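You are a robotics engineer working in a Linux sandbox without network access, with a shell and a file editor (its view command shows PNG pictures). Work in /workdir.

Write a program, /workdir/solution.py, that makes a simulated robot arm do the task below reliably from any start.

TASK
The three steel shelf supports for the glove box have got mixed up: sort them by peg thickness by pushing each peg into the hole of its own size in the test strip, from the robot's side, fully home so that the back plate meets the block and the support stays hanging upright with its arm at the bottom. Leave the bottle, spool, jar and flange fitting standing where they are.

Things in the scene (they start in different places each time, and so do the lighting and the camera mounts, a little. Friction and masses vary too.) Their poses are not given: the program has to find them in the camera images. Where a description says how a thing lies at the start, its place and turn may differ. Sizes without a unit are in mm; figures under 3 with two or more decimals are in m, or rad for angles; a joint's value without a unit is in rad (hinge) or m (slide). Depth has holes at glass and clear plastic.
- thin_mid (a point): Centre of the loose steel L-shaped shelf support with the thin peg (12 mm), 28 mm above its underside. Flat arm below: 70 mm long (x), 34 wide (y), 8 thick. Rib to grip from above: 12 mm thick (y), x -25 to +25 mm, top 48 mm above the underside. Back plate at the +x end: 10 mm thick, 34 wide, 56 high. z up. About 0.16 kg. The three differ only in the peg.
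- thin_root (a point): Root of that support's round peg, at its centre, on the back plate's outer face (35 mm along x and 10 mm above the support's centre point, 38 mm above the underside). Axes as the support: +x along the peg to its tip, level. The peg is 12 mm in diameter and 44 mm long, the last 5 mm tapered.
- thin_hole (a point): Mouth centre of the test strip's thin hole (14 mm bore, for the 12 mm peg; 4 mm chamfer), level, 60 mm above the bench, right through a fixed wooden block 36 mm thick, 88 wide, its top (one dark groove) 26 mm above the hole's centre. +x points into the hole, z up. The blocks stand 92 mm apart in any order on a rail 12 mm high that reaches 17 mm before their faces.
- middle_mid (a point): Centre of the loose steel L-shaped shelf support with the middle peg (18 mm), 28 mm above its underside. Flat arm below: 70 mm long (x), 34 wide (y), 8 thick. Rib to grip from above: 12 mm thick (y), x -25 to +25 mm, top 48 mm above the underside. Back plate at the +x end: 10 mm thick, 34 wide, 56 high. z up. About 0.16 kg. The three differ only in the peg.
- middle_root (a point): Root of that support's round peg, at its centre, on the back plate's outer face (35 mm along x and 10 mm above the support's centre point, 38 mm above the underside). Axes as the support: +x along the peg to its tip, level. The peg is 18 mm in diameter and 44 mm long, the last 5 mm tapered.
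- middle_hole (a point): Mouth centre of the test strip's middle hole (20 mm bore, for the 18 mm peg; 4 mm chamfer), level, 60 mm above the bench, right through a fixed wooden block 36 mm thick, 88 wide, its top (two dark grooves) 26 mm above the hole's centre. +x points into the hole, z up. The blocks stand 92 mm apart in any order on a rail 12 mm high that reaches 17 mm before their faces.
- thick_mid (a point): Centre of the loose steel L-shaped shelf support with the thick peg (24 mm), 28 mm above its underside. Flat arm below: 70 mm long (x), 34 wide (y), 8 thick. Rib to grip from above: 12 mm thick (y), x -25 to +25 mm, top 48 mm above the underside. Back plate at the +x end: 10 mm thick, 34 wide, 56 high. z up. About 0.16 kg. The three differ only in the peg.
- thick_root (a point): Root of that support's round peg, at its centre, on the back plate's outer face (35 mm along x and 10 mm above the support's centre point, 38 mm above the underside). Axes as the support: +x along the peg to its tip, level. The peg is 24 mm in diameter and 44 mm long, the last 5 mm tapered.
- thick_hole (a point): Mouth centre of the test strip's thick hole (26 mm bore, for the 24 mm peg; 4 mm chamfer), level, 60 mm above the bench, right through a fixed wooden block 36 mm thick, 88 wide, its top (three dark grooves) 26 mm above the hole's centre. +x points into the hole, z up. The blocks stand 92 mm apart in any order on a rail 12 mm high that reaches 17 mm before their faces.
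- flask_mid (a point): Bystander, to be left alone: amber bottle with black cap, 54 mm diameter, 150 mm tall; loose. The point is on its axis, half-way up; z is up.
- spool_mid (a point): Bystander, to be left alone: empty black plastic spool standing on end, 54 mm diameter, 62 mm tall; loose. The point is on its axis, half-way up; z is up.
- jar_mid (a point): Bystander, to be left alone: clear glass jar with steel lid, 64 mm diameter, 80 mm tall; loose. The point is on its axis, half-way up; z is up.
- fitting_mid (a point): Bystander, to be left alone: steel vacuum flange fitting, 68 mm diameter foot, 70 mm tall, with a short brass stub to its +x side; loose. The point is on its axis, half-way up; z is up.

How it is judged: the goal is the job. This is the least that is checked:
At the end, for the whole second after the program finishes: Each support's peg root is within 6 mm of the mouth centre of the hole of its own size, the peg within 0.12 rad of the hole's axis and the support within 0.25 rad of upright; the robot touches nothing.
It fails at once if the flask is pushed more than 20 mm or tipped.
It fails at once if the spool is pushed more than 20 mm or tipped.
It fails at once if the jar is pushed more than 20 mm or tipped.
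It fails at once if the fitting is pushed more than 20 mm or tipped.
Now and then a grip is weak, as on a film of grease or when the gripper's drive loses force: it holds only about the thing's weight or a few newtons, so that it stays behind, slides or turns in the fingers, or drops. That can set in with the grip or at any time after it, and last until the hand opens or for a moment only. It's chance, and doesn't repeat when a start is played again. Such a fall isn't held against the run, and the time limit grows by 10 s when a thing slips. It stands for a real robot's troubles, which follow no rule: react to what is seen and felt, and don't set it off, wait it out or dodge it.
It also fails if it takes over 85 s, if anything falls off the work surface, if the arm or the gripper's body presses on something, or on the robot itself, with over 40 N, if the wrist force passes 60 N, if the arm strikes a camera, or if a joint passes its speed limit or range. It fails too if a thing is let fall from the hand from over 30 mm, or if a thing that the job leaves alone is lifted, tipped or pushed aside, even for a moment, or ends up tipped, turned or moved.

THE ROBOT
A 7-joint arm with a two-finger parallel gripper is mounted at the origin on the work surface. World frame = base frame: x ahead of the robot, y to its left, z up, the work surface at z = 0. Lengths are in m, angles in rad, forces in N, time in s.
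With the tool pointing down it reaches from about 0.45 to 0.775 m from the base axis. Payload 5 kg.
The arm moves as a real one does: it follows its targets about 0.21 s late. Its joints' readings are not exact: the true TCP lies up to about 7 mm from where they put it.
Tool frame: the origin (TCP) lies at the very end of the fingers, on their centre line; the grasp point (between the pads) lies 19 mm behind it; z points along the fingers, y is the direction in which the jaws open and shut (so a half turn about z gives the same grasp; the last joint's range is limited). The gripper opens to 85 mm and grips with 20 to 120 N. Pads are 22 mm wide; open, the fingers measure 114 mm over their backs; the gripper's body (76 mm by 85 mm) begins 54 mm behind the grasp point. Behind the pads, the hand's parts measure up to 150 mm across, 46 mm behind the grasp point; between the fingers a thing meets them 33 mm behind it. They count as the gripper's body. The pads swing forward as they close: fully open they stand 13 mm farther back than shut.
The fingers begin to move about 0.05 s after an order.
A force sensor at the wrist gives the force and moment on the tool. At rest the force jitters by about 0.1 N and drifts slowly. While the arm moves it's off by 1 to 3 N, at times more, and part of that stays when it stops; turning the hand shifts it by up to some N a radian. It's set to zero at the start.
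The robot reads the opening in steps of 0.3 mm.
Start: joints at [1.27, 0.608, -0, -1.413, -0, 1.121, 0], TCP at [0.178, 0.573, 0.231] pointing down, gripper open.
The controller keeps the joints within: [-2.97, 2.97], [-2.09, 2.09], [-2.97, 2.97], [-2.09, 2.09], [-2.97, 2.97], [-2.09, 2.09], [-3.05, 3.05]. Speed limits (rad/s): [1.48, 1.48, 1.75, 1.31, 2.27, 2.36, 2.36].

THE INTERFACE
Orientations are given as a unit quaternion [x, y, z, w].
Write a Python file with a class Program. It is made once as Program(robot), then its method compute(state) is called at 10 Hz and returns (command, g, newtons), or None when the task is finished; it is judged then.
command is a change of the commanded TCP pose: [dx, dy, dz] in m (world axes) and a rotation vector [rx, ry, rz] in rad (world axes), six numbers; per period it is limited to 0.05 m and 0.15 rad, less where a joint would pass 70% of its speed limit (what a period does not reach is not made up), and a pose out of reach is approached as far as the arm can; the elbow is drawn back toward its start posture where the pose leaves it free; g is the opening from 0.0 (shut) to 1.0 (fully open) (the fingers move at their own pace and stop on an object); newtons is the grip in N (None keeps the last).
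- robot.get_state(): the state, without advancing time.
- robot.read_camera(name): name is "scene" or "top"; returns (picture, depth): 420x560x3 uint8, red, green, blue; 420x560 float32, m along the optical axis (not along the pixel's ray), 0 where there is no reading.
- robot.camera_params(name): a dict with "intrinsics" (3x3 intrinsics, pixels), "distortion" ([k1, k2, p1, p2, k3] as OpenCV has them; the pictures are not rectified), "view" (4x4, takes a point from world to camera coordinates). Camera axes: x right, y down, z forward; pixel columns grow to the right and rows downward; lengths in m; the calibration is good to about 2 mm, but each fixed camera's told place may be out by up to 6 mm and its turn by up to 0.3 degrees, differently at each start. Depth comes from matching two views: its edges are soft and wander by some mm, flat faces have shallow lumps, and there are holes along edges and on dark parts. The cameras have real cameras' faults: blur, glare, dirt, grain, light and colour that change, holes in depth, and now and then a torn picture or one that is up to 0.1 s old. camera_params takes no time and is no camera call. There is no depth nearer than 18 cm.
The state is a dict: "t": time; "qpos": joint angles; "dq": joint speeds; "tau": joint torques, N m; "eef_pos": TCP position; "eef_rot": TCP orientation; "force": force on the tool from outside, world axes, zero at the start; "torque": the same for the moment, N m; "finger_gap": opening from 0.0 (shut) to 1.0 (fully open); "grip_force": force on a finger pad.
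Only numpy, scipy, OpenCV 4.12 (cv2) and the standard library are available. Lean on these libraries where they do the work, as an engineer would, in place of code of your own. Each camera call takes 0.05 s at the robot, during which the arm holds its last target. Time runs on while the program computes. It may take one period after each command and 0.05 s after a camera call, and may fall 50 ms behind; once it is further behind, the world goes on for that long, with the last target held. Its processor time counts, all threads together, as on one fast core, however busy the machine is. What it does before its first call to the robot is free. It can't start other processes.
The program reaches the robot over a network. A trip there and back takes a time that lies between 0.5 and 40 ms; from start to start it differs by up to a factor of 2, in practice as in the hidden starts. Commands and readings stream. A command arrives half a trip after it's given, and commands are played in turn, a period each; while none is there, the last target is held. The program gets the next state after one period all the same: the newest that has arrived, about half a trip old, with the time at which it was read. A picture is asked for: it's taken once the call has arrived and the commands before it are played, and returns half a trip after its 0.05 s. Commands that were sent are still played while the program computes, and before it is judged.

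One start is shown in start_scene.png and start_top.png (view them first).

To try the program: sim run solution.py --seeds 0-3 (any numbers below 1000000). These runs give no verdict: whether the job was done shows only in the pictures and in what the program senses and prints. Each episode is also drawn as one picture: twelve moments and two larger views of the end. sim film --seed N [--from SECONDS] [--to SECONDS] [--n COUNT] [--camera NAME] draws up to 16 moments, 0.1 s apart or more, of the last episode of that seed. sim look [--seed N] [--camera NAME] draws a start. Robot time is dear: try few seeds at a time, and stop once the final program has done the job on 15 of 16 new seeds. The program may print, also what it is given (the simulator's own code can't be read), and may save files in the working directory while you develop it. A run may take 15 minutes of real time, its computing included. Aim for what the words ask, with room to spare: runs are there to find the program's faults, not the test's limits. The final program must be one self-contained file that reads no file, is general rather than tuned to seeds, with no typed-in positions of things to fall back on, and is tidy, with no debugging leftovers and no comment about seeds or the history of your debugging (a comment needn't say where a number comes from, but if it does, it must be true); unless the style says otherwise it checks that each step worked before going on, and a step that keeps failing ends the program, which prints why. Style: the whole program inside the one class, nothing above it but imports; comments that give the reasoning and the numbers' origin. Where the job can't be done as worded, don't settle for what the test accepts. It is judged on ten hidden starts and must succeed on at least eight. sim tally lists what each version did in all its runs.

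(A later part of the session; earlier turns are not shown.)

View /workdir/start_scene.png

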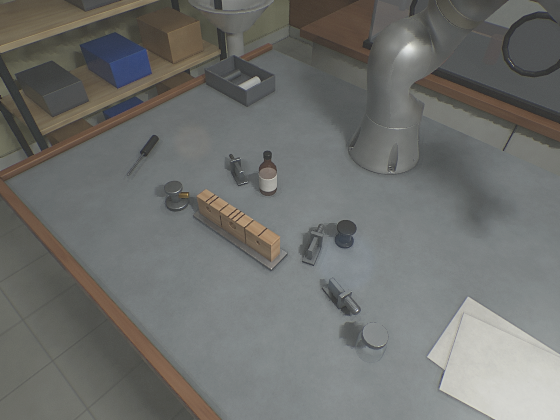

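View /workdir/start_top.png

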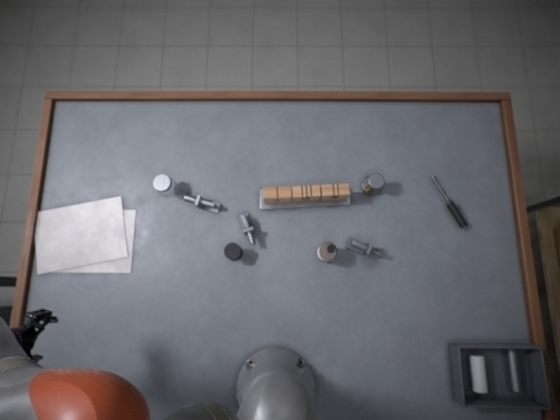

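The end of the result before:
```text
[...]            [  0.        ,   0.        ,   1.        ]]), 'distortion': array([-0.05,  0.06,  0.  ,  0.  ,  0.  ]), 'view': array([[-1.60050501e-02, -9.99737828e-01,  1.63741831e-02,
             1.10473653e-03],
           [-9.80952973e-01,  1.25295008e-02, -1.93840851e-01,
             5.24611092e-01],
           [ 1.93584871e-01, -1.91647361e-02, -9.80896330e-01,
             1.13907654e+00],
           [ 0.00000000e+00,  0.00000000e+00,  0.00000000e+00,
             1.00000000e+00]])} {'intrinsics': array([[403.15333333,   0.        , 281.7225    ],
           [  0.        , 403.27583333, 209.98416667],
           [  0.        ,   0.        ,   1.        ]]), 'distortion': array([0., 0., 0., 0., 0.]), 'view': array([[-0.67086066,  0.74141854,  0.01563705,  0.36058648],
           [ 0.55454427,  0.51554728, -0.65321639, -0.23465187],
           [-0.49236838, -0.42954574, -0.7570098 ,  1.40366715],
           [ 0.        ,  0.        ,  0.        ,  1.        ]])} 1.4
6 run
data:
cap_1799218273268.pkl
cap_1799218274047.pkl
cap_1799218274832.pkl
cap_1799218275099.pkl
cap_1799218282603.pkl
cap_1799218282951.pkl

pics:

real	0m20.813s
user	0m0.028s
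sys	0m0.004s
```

```bash
cd /workdir/data; mv cap_1799218274832.pkl c0.pkl; mv cap_1799218275099.pkl c1.pkl; mv cap_1799218274047.pkl c2.pkl; mv cap_1799218273268.pkl c3.pkl; mv cap_1799218282951.pkl c4.pkl; mv cap_1799218282603.pkl c5.pkl; cd ..
cat > v.py <<'E'
import pickle,cv2,numpy as np
def cloud(p,dep):
    K=p['intrinsics'];v,u=np.mgrid[:420,:560]
    n=cv2.undistortPoints(np.stack([u,v],-1).reshape(-1,1,2).astype(float),K,p['distortion']).reshape(420,560,2)
    P=np.concatenate([n,np.ones((420,560,1))],-1)*dep[...,None]
    T=np.linalg.inv(p['view']);return P@T[:3,:3].T+T[:3,3]
if __name__=='__main__':
  for c,box in (('top',(130,290,120,440)),('scene',(130,390,120,440))):
    rows=[]
    for i in range(6):
        d=pickle.load(open(f'data/c{i}.pkl','rb'))
        im=np.median([a for a,b in d[c]],0).astype(np.uint8)
        D=np.array([b for a,b in d[c]]);D[D==0]=np.nan
        D=np.nanmedian(D,0);z=cloud(d[c+'_p'],D)[...,2]
        h=cv2.applyColorMap(np.clip(np.nan_to_num(z+.01)/.11*255,0,255).astype(np.uint8),cv2.COLORMAP_TURBO);h[np.isnan(z)]=0
        a,b,e,f=box
        rows.append(cv2.resize(np.hstack([im[a:b,e:f,::-1],h[a:b,e:f]]),None,fx=3,fy=3,interpolation=cv2.INTER_CUBIC))
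    cv2.imwrite(f'{c}_a.png',np.vstack(rows[:3]));cv2.imwrite(f'{c}_b.png',np.vstack(rows[3:]))
E
python3 v.py 2>/dev/null
```

View /workdir/top_a.png

View /workdir/top_b.png

View /workdir/scene_a.png

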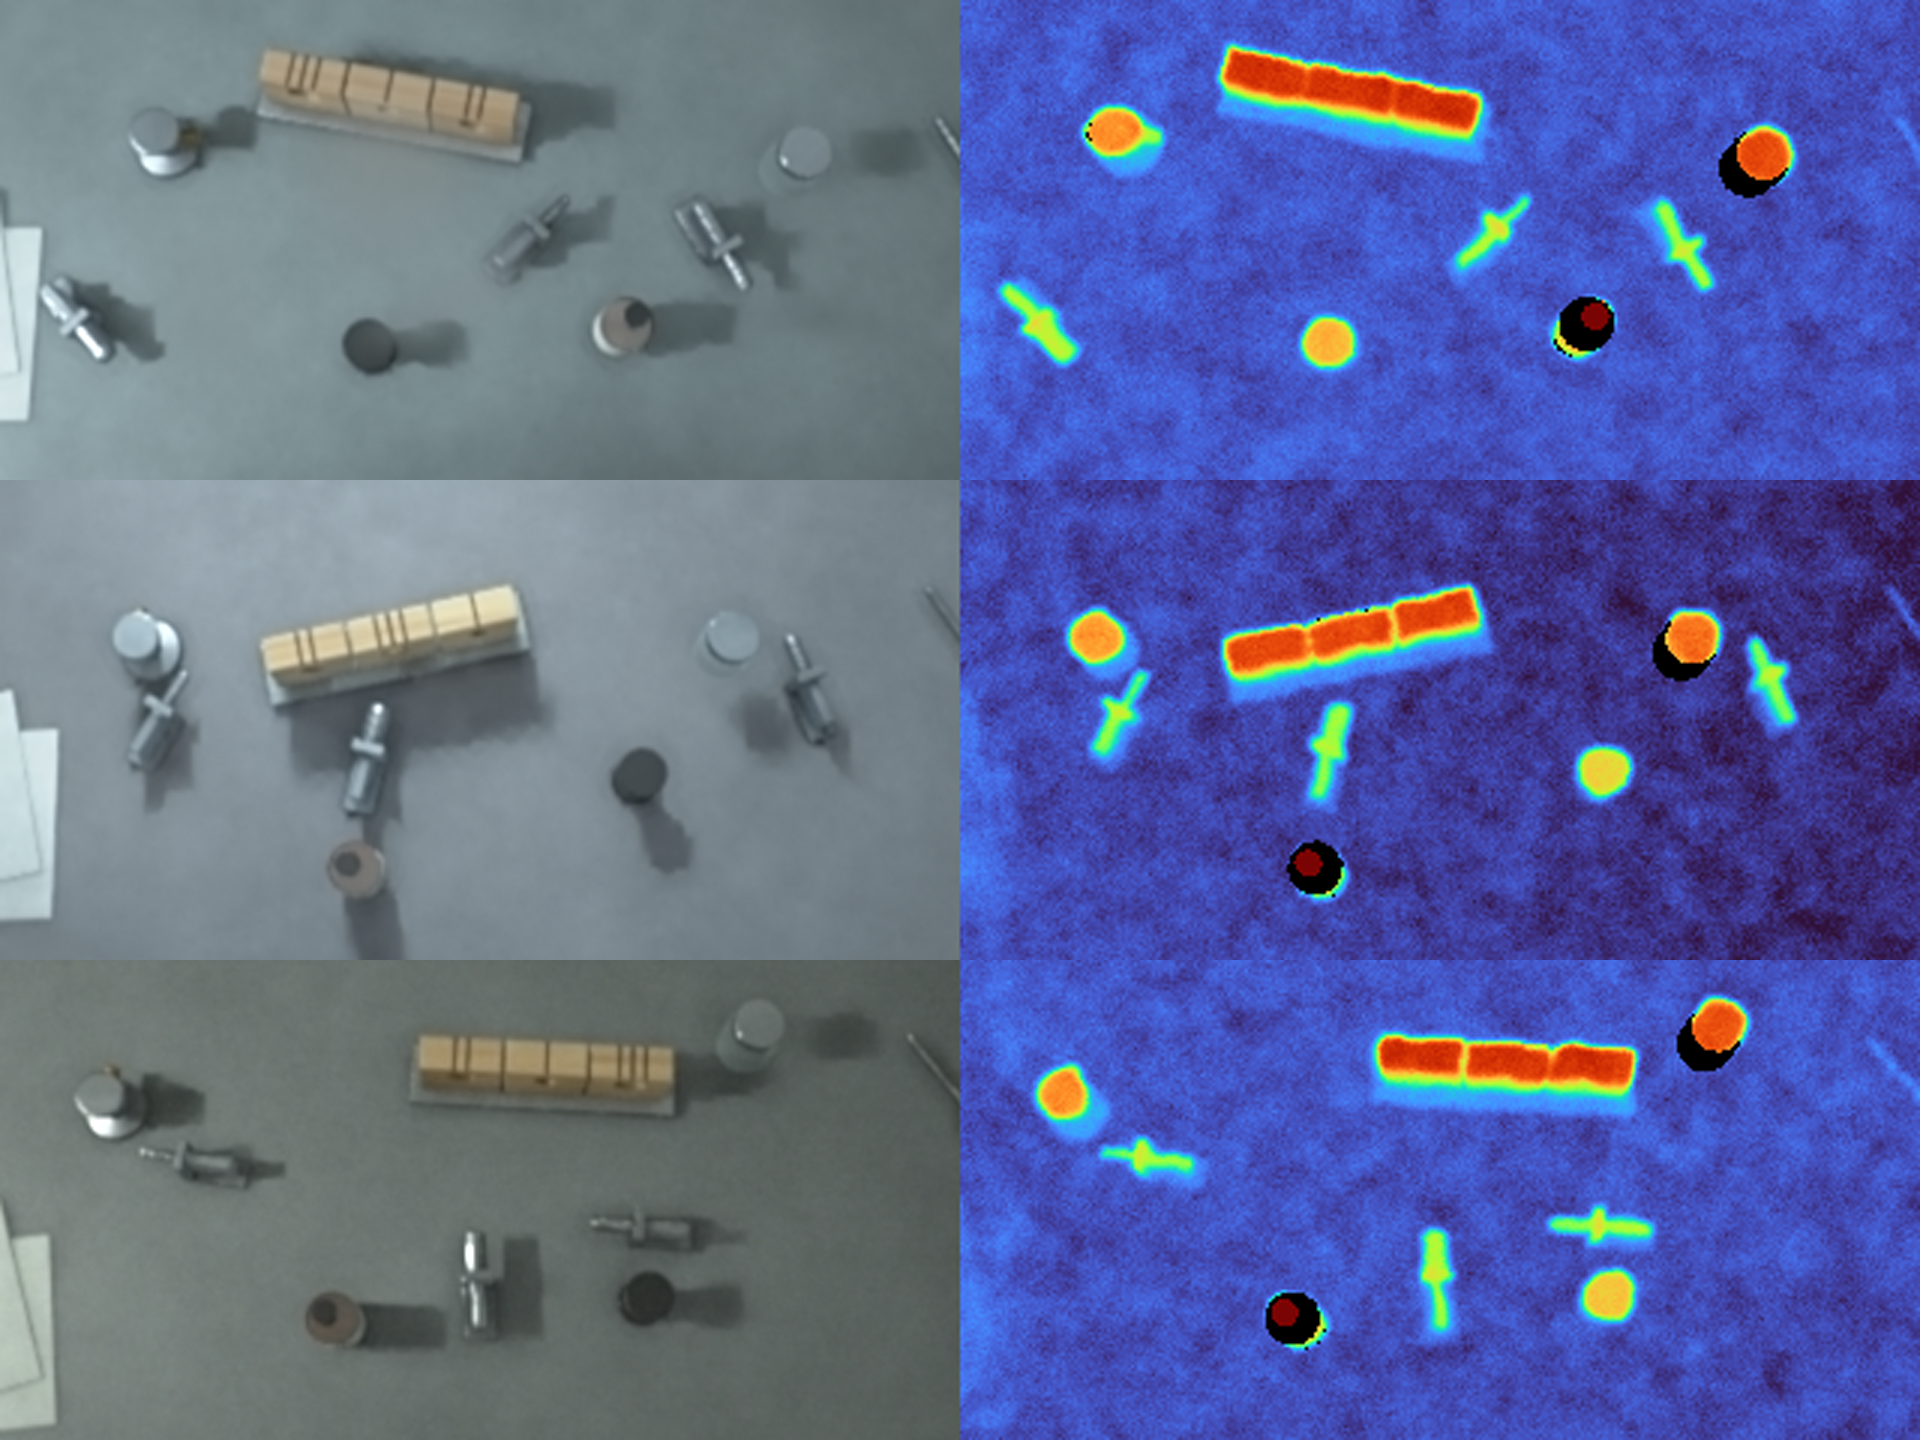

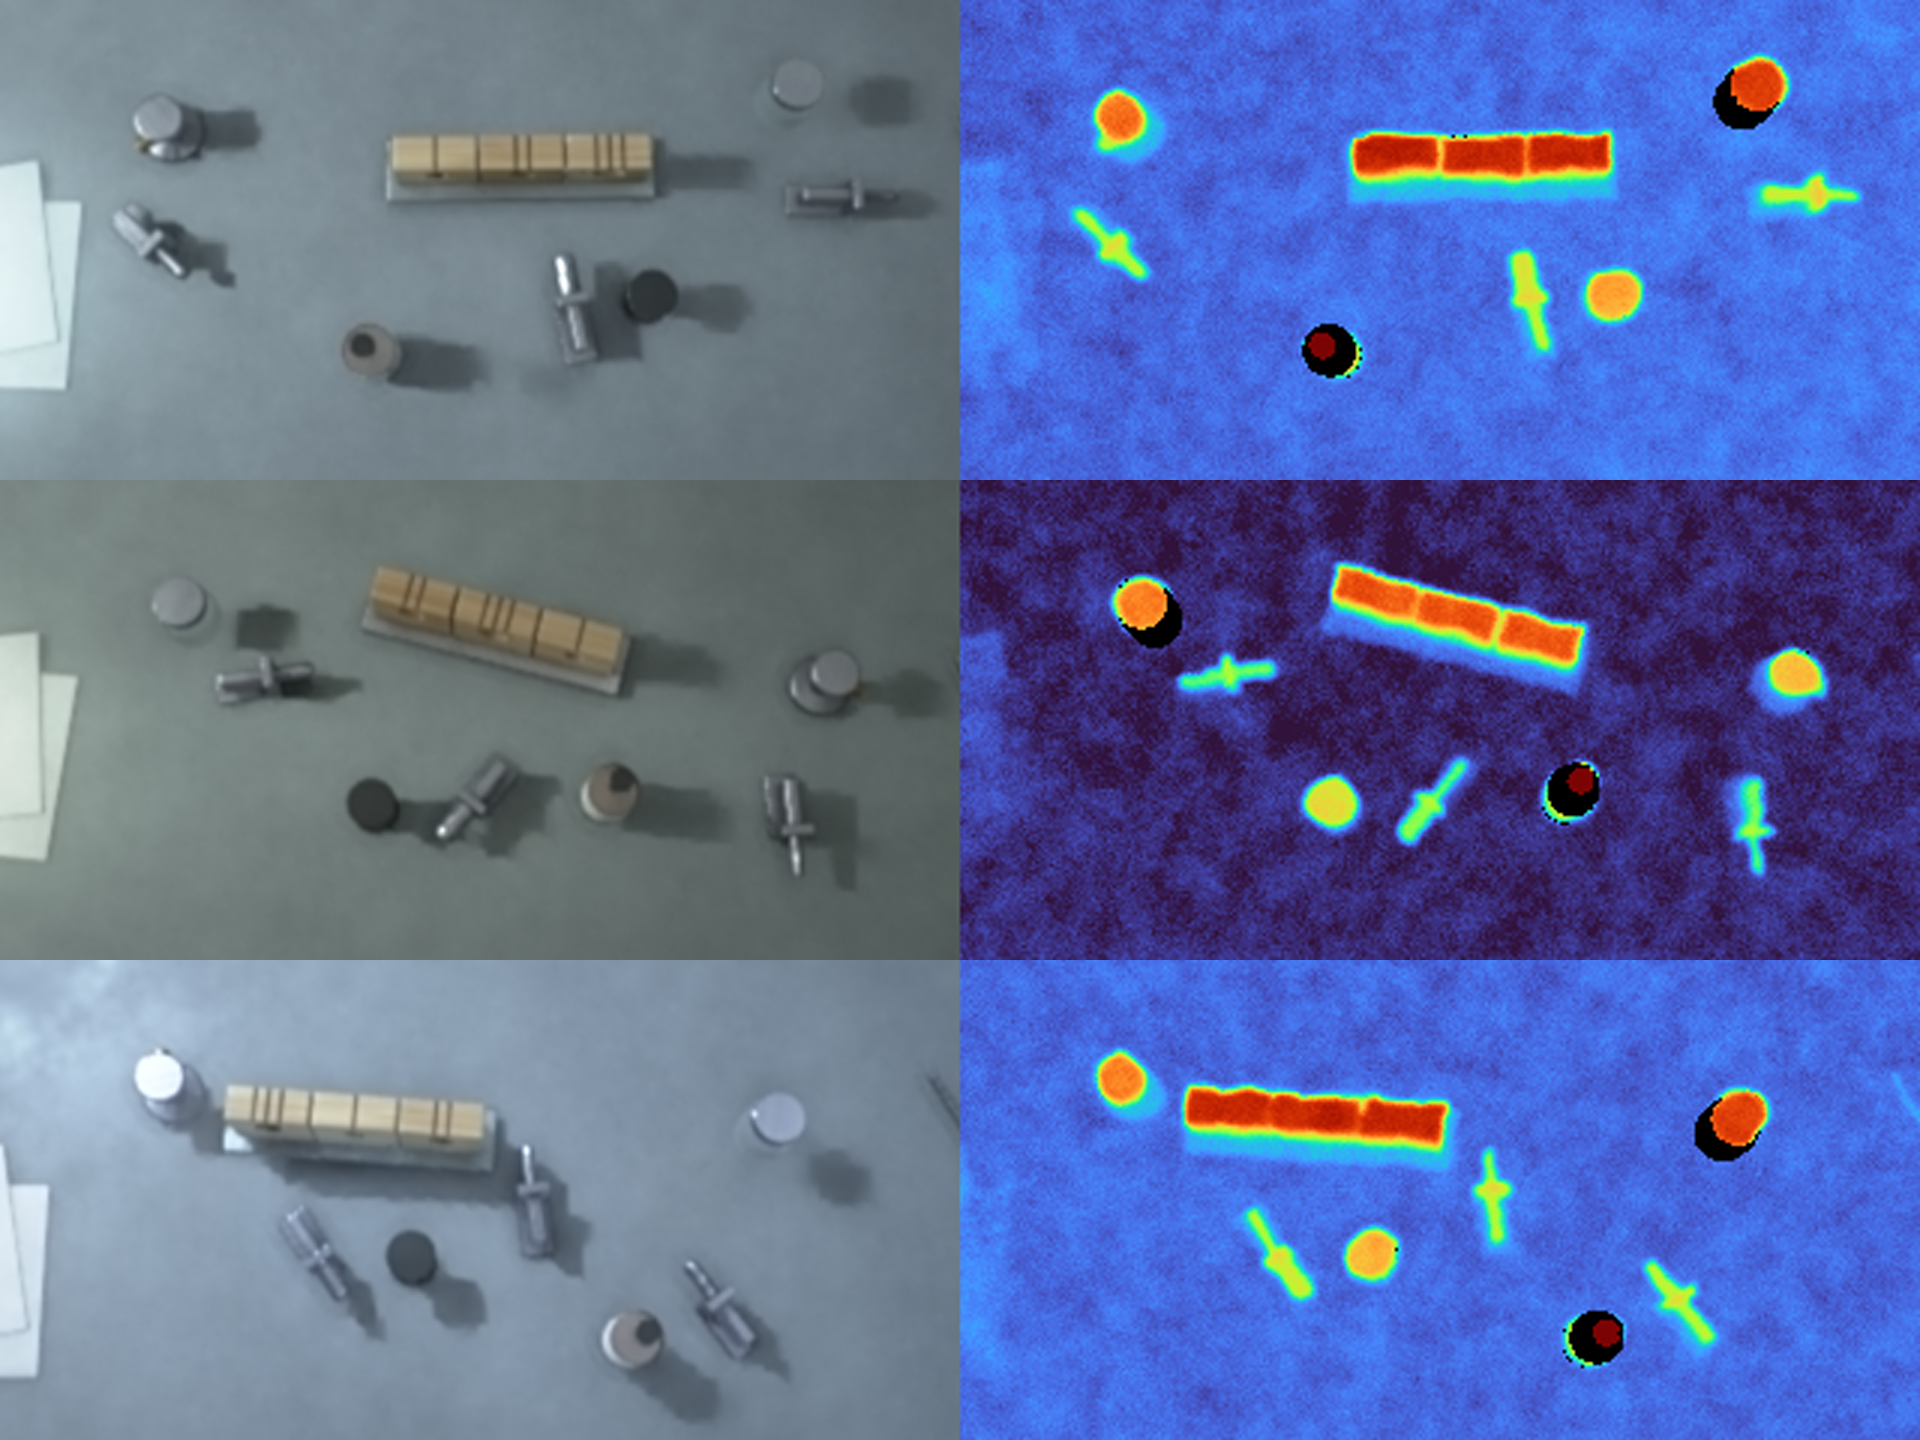

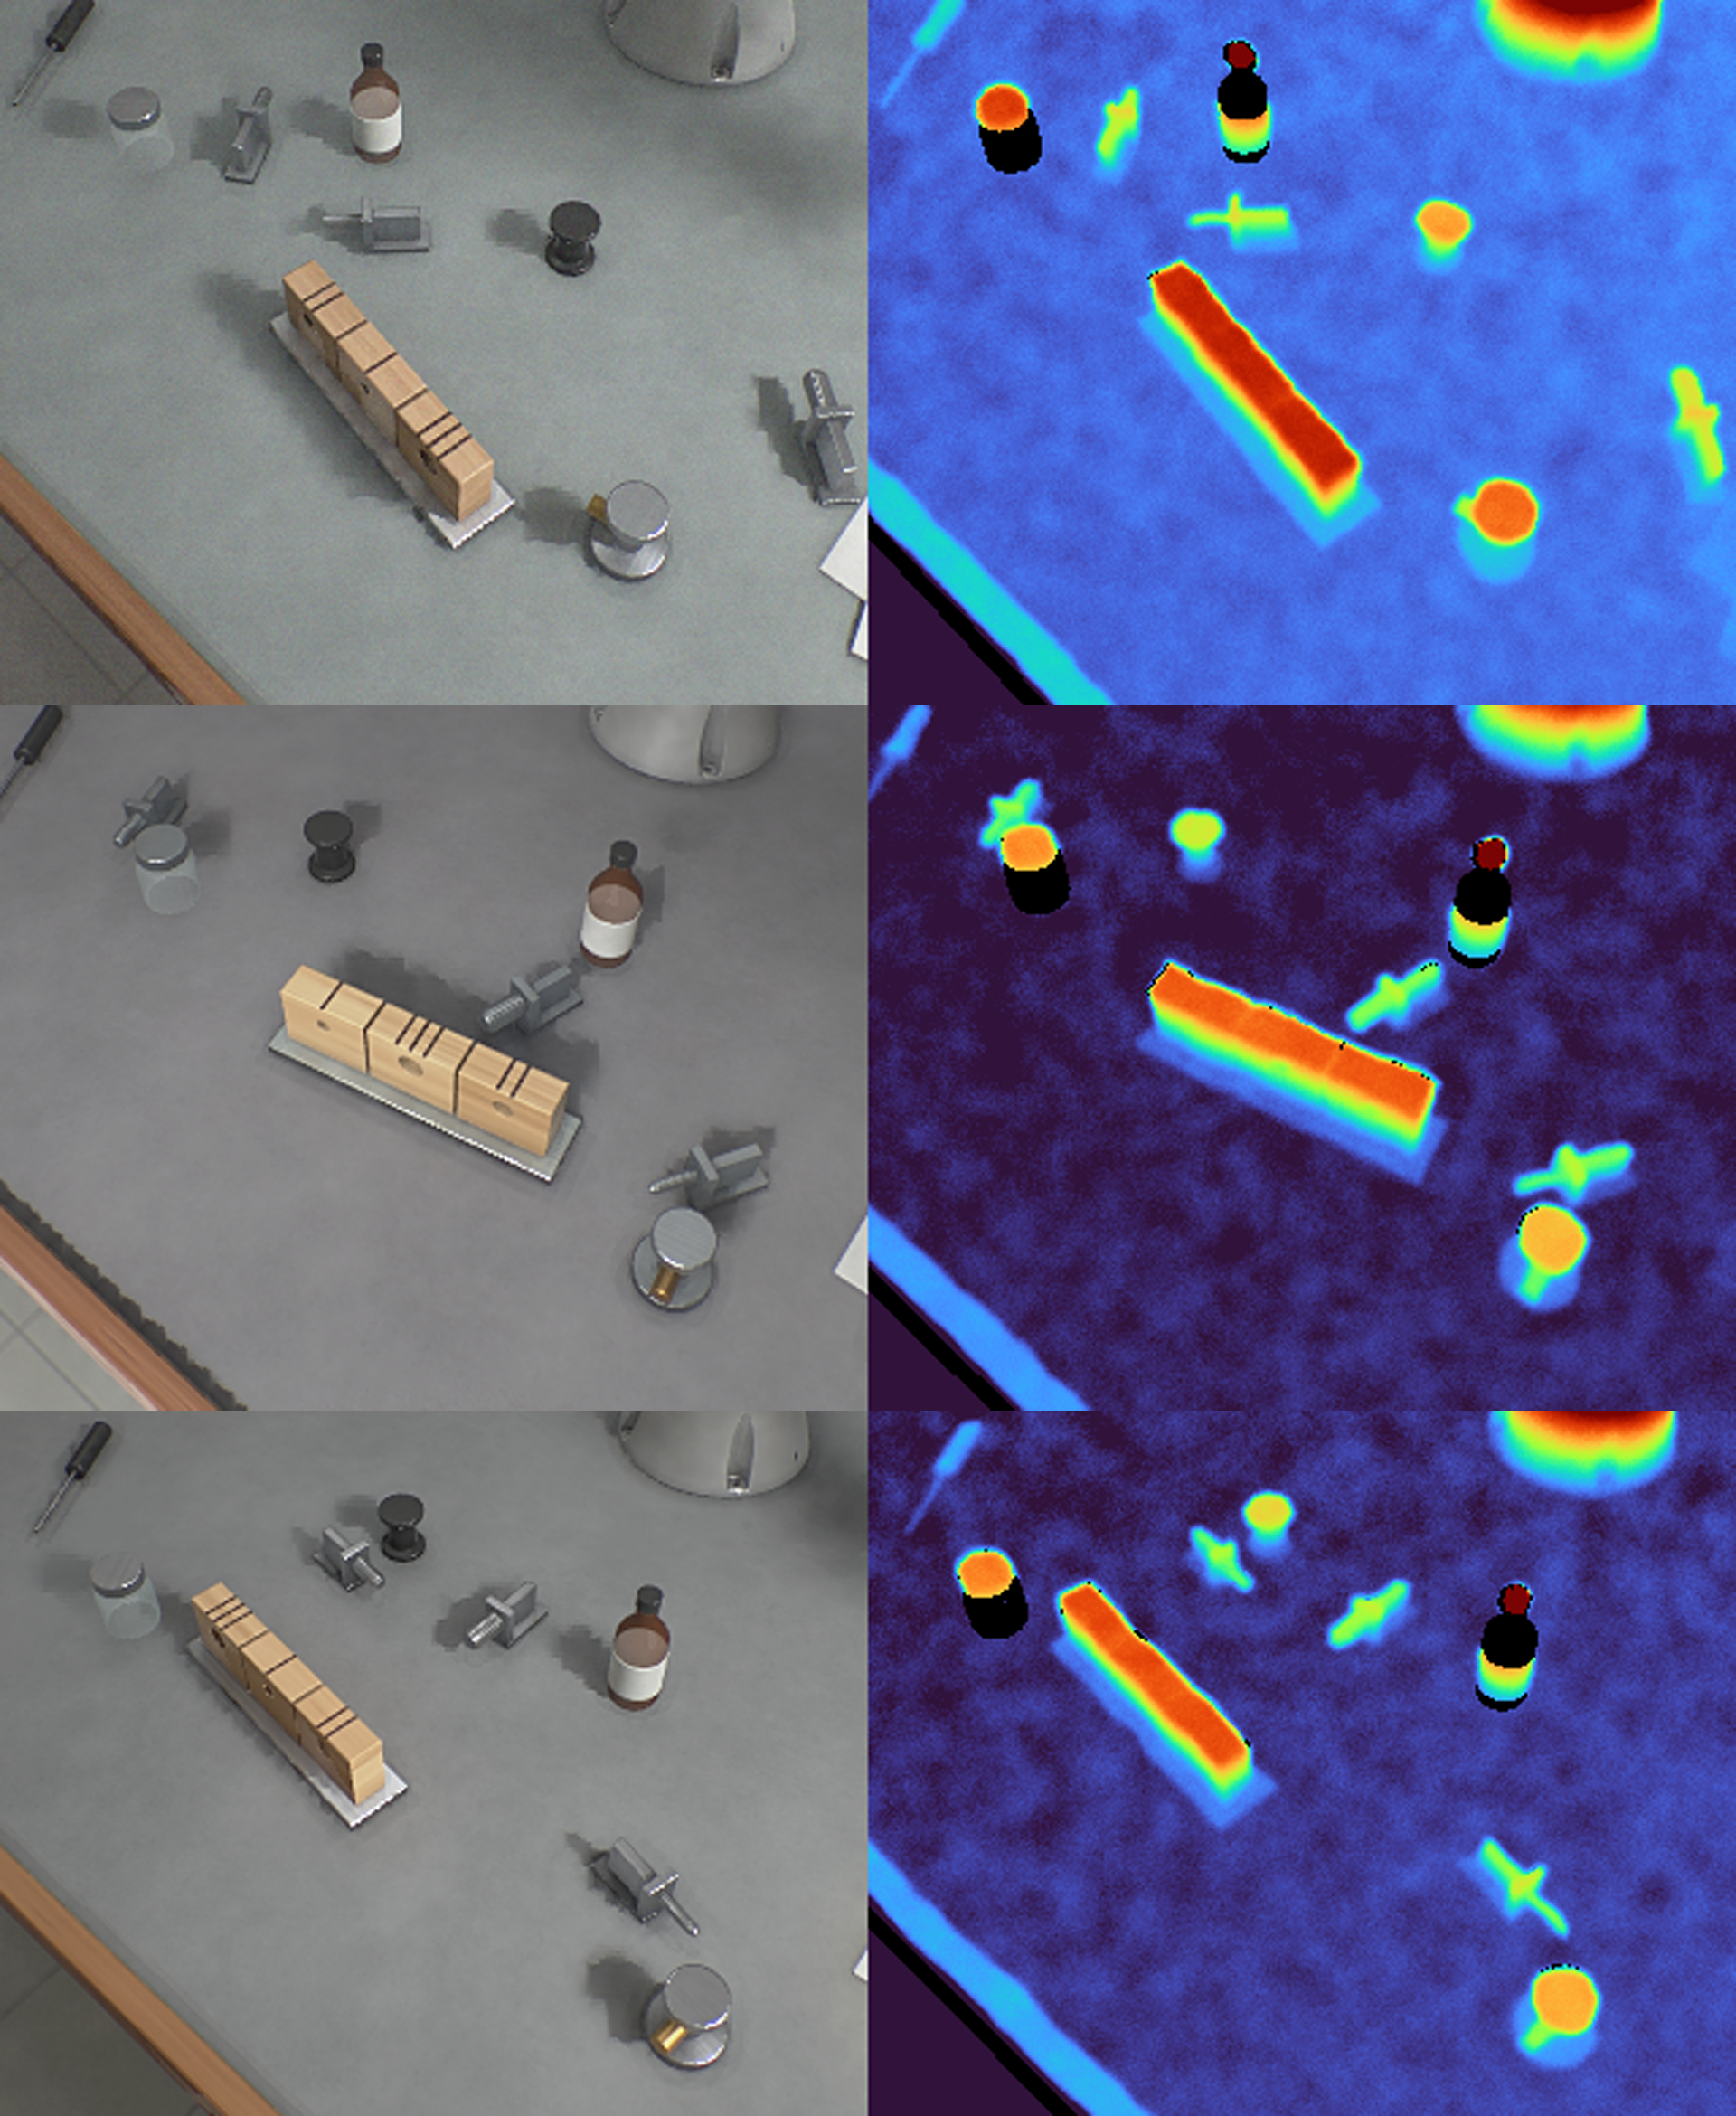

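```bash
cd /workdir; cat > a.py <<'E'
import pickle,cv2,numpy as np
from v import cloud
np.set_printoptions(precision=1,suppress=True,linewidth=200)
for i in range(6):
    d=pickle.load(open(f'data/c{i}.pkl','rb'))
    for c in ('top','scene'):
        D=np.array([b for a,b in d[c]]);p=d[c+'_p']
        Dm=np.median(D,0);P=cloud(p,Dm)
        m=(P[...,0]>.15)&(P[...,0]<.85)&(abs(P[...,1])<.5)&(abs(P[...,2])<.02)&(D.min(0)>0)
        Q=P[m];w=np.ones(len(Q),bool)
        for _ in range(5):
            A=np.c_[Q[:,0]-.55,Q[:,1],np.ones(len(Q))]
            co=np.linalg.lstsq(A[w],Q[w,2],rcond=None)[0];r=Q[:,2]-A@co;w=abs(r)<2.5*r[w].std()
        A2=np.c_[A,A[:,0]**2,A[:,1]**2,A[:,0]*A[:,1]];c2=np.linalg.lstsq(A2[w],Q[w,2],rcond=None)[0]
        print(i,c,np.linalg.inv(p['view'])[:3,3]*1e3,'plane',co*1e3,'quad',c2[3:]*1e3,'res %.2f'%(r[w].std()*1e3),'frame',np.array([(x-Dm)[m].std() for x in D])*1e3,np.array([(x-Dm)[m].mean() for x in D])*1e3)
d=pickle.load(open('data/c0.pkl','rb'));rows=[]
for k in range(4):
    im,D=d['top'][k];z=cloud(d['top_p'],D)[...,2]
    h=cv2.applyColorMap(np.clip((z+.01)/.11*255,0,255).astype(np.uint8),cv2.COLORMAP_TURBO);h[D==0]=0
    rows.append(cv2.resize(np.hstack([im[140:240,200:380,::-1],h[140:240,200:380]]),None,fx=4,fy=4,interpolation=cv2.INTER_NEAREST))
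cv2.imwrite('t.png',np.vstack(rows))
E
python3 a.py; for s in 6 7 8 9 10 11 12 13 14 15 16 17; do sim look --seed $s --camera top; done; ls pics
```

View /workdir/t.png

```text
0 top [ 301.7   -6.1 1206.9] plane [-0.2  1.7  0.5] quad [-0.2  0.1 -1.5] res 1.62 frame [3. 3. 3. 3. 3. 3. 3. 3.] [-0.   0.  -0.1  0.   0.1 -0.   0.  -0. ]
0 scene [1056.8  468.8  917.8] plane [-4.7  3.7  4.2] quad [ 1.1 -0.1 -0.5] res 1.42 frame [2.6 2.7 2.7 2.7 2.6 2.6 2.7 2.7] [ 0.   0.   0.   0.   0.  -0.1 -0.1  0.1]
1 top [ 284.2    4.5 1227.9] plane [-0.7  5.1 -3.7] quad [-0.8  0.3 -0.8] res 1.62 frame [3.1 3.1 3.1 3.1 3.1 3.1 3.1 3.1] [-0.1  0.   0.   0.  -0.  -0.  -0.1  0.1]
1 scene [1059.6  447.4  879.4] plane [ 1.   3.  -8.4] quad [-3.6  0.  -0.3] res 1.46 frame [2.6 2.6 2.6 2.6 2.6 2.6 2.6 2.6] [ 0.   0.   0.  -0.   0.  -0.1  0.  -0. ]
2 top [ 295.6   21.5 1233.2] plane [ 3.2  0.7 -0.3] quad [ 0.3  0.8 -1. ] res 1.68 frame [3.1 3.1 3.1 3.1 3.1 3.1 3.1 3.1] [ 0.  -0.  -0.1 -0.  -0.   0.1 -0.   0. ]
2 scene [1076.1  474.9  903.6] plane [ 0.5  6.  -5.1] quad [-1.3  0.7  1.2] res 1.35 frame [2.7 2.7 2.7 2.7 2.7 2.7 2.7 2.7] [ 0.  -0.1  0.  -0.  -0.  -0.1  0.1  0.1]
3 top [ 308.6    4.7 1234.1] plane [-0.9 -3.3  4.3] quad [-1.6  0.9  1.1] res 1.68 frame [3.1 3.1 3.1 3.1 3.1 3.1 3.1 3.1] [-0.  -0.   0.1 -0.   0.1 -0.  -0.  -0.1]
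3 scene [1075.3  459.5  904.8] plane [ 1.8 -1.3 -4.2] quad [-1.2  0.5 -0.5] res 1.43 frame [2.7 2.6 2.7 2.7 2.6 2.7 2.7 2.7] [-0.   0.1  0.   0.  -0.  -0.  -0.  -0.1]
4 top [ 285.2   -8.6 1231.3] plane [-2.1 -0.  -6.8] quad [ 0.3  0.6 -1.8] res 1.71 frame [3.1 3.2 3.1 3.1 3.2 3.1 3.1 3.1] [-0.  -0.   0.1  0.1  0.1 -0.1 -0.1 -0. ]
4 scene [1072.9  484.6  904.5] plane [-1.8  1.1  5. ] quad [-0.1  2.3 -1.3] res 1.39 frame [2.6 2.7 2.7 2.6 2.6 2.7 2.6 2.7] [-0.  -0.   0.1  0.  -0.   0.1 -0.2 -0. ]
5 top [ 294.1   16.4 1219. ] plane [-0.7  0.5  3.7] quad [-0.3 -0.3 -0.3] res 1.63 frame [3.1 3.  3.  3.  3.  3.  3.  3. ] [-0.  -0.   0.1  0.  -0.1  0.  -0.   0.1]
5 scene [1063.1  456.6  903.7] plane [-2.5 -1.7 -0.6] quad [0.6 0.7 1.2] res 1.40 frame [2.6 2.6 2.6 2.7 2.6 2.7 2.6 2.6] [ 0.1  0.1 -0.1 -0.1  0.1  0.  -0.  -0. ]
picture: /workdir/pics/look_1.png
picture: /workdir/pics/look_2.png
picture: /workdir/pics/look_3.png
picture: /workdir/pics/look_4.png
picture: /workdir/pics/look_5.png
picture: /workdir/pics/look_6.png
picture: /workdir/pics/look_7.png
picture: /workdir/pics/look_8.png
picture: /workdir/pics/look_9.png
picture: /workdir/pics/look_10.png
picture: /workdir/pics/look_11.png
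picture: /workdir/pics/look_12.png
look_1.png
look_10.png
look_11.png
look_12.png
look_2.png
look_3.png
look_4.png
look_5.png
look_6.png
look_7.png
look_8.png
look_9.png
```

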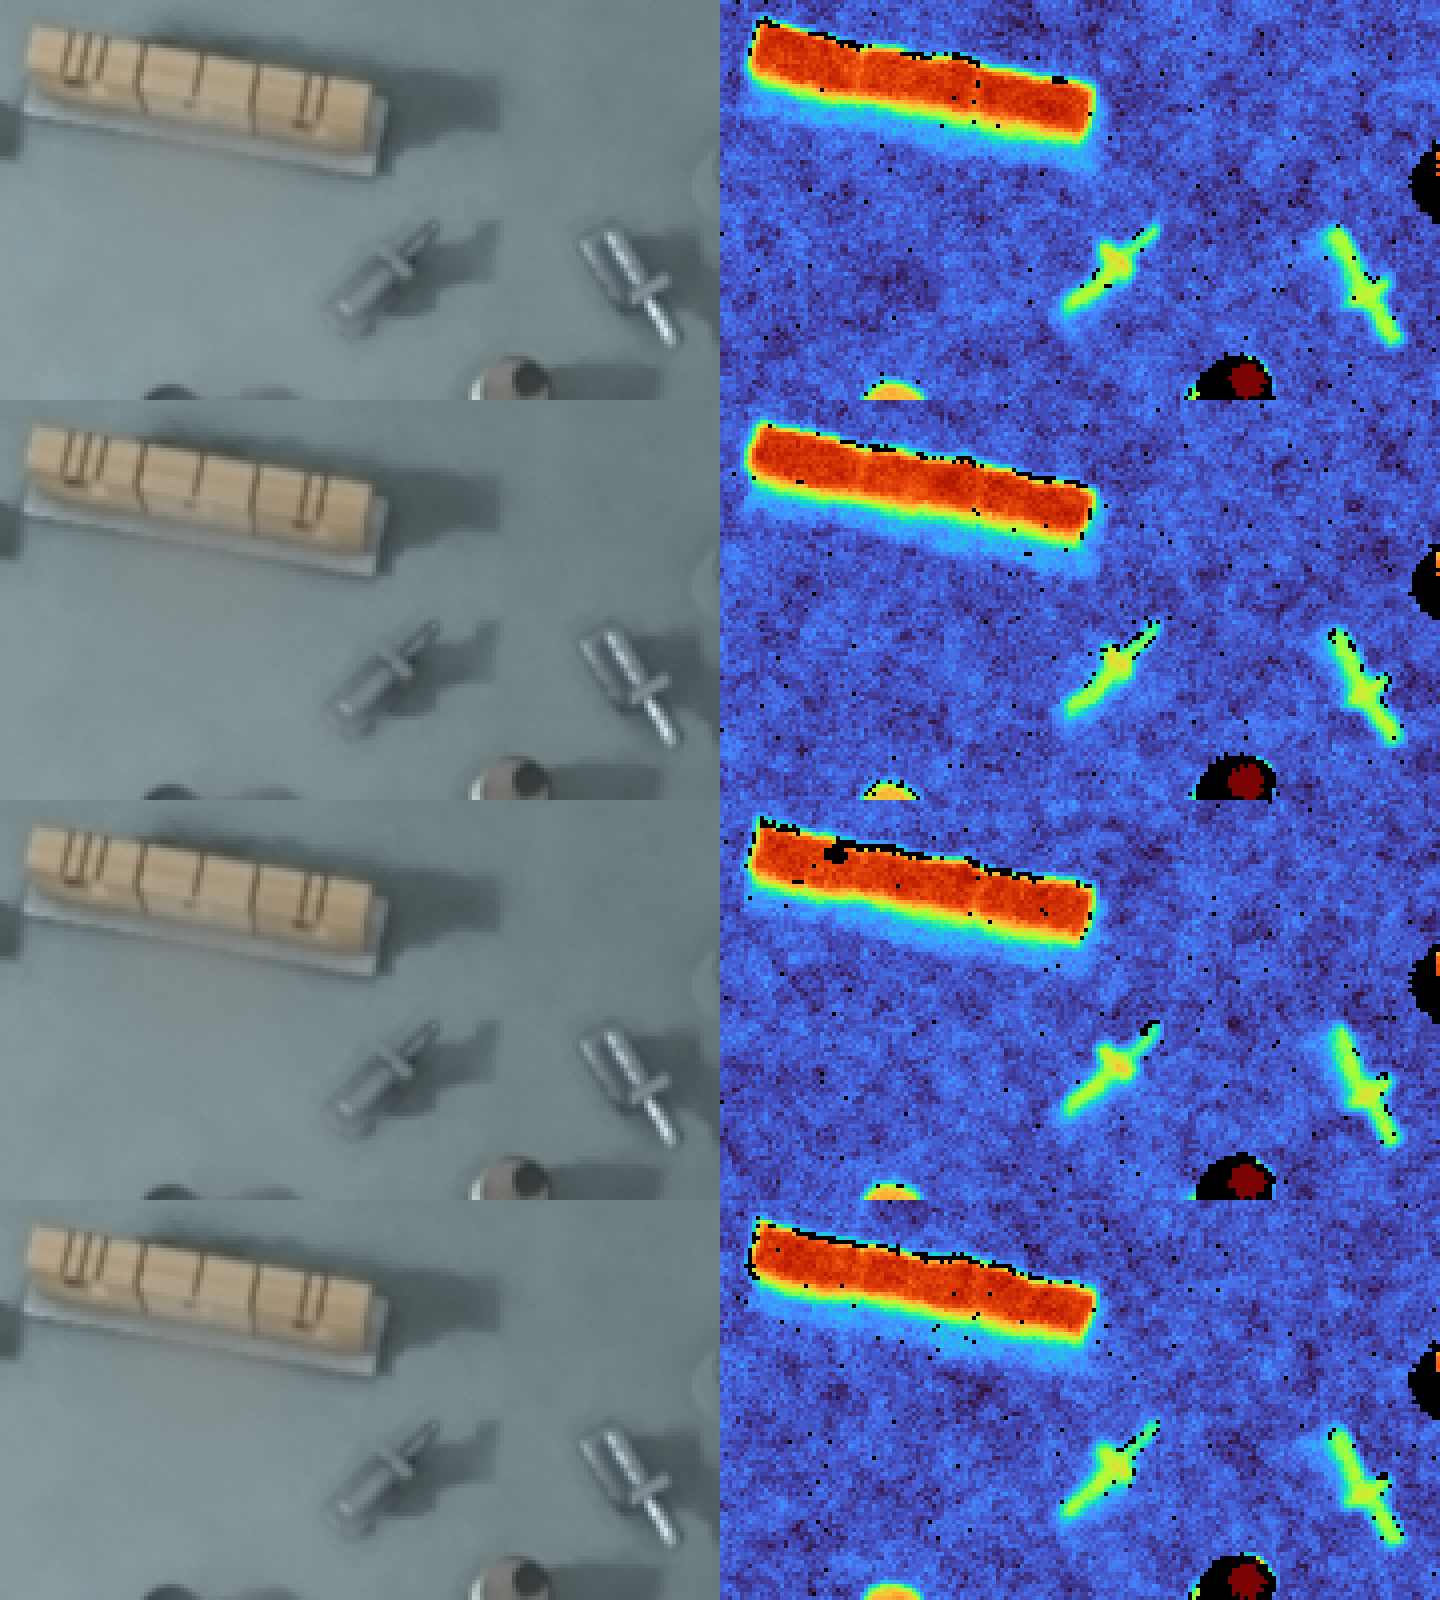

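```bash
cd /workdir; python3 -c "
import cv2,numpy as np
I=[cv2.imread(f'pics/look_{i}.png') for i in range(1,13)];print(I[0].shape)
s=I[0].shape[1]/560
I=[cv2.resize(i[int(130*s):int(310*s),int(110*s):int(450*s)],(612,324),interpolation=cv2.INTER_CUBIC) for i in I]
cv2.imwrite('t.png',np.vstack([np.hstack(I[k:k+3]) for k in range(0,12,3)]))"
```

View /workdir/t.png

```text
(420, 560, 3)
```

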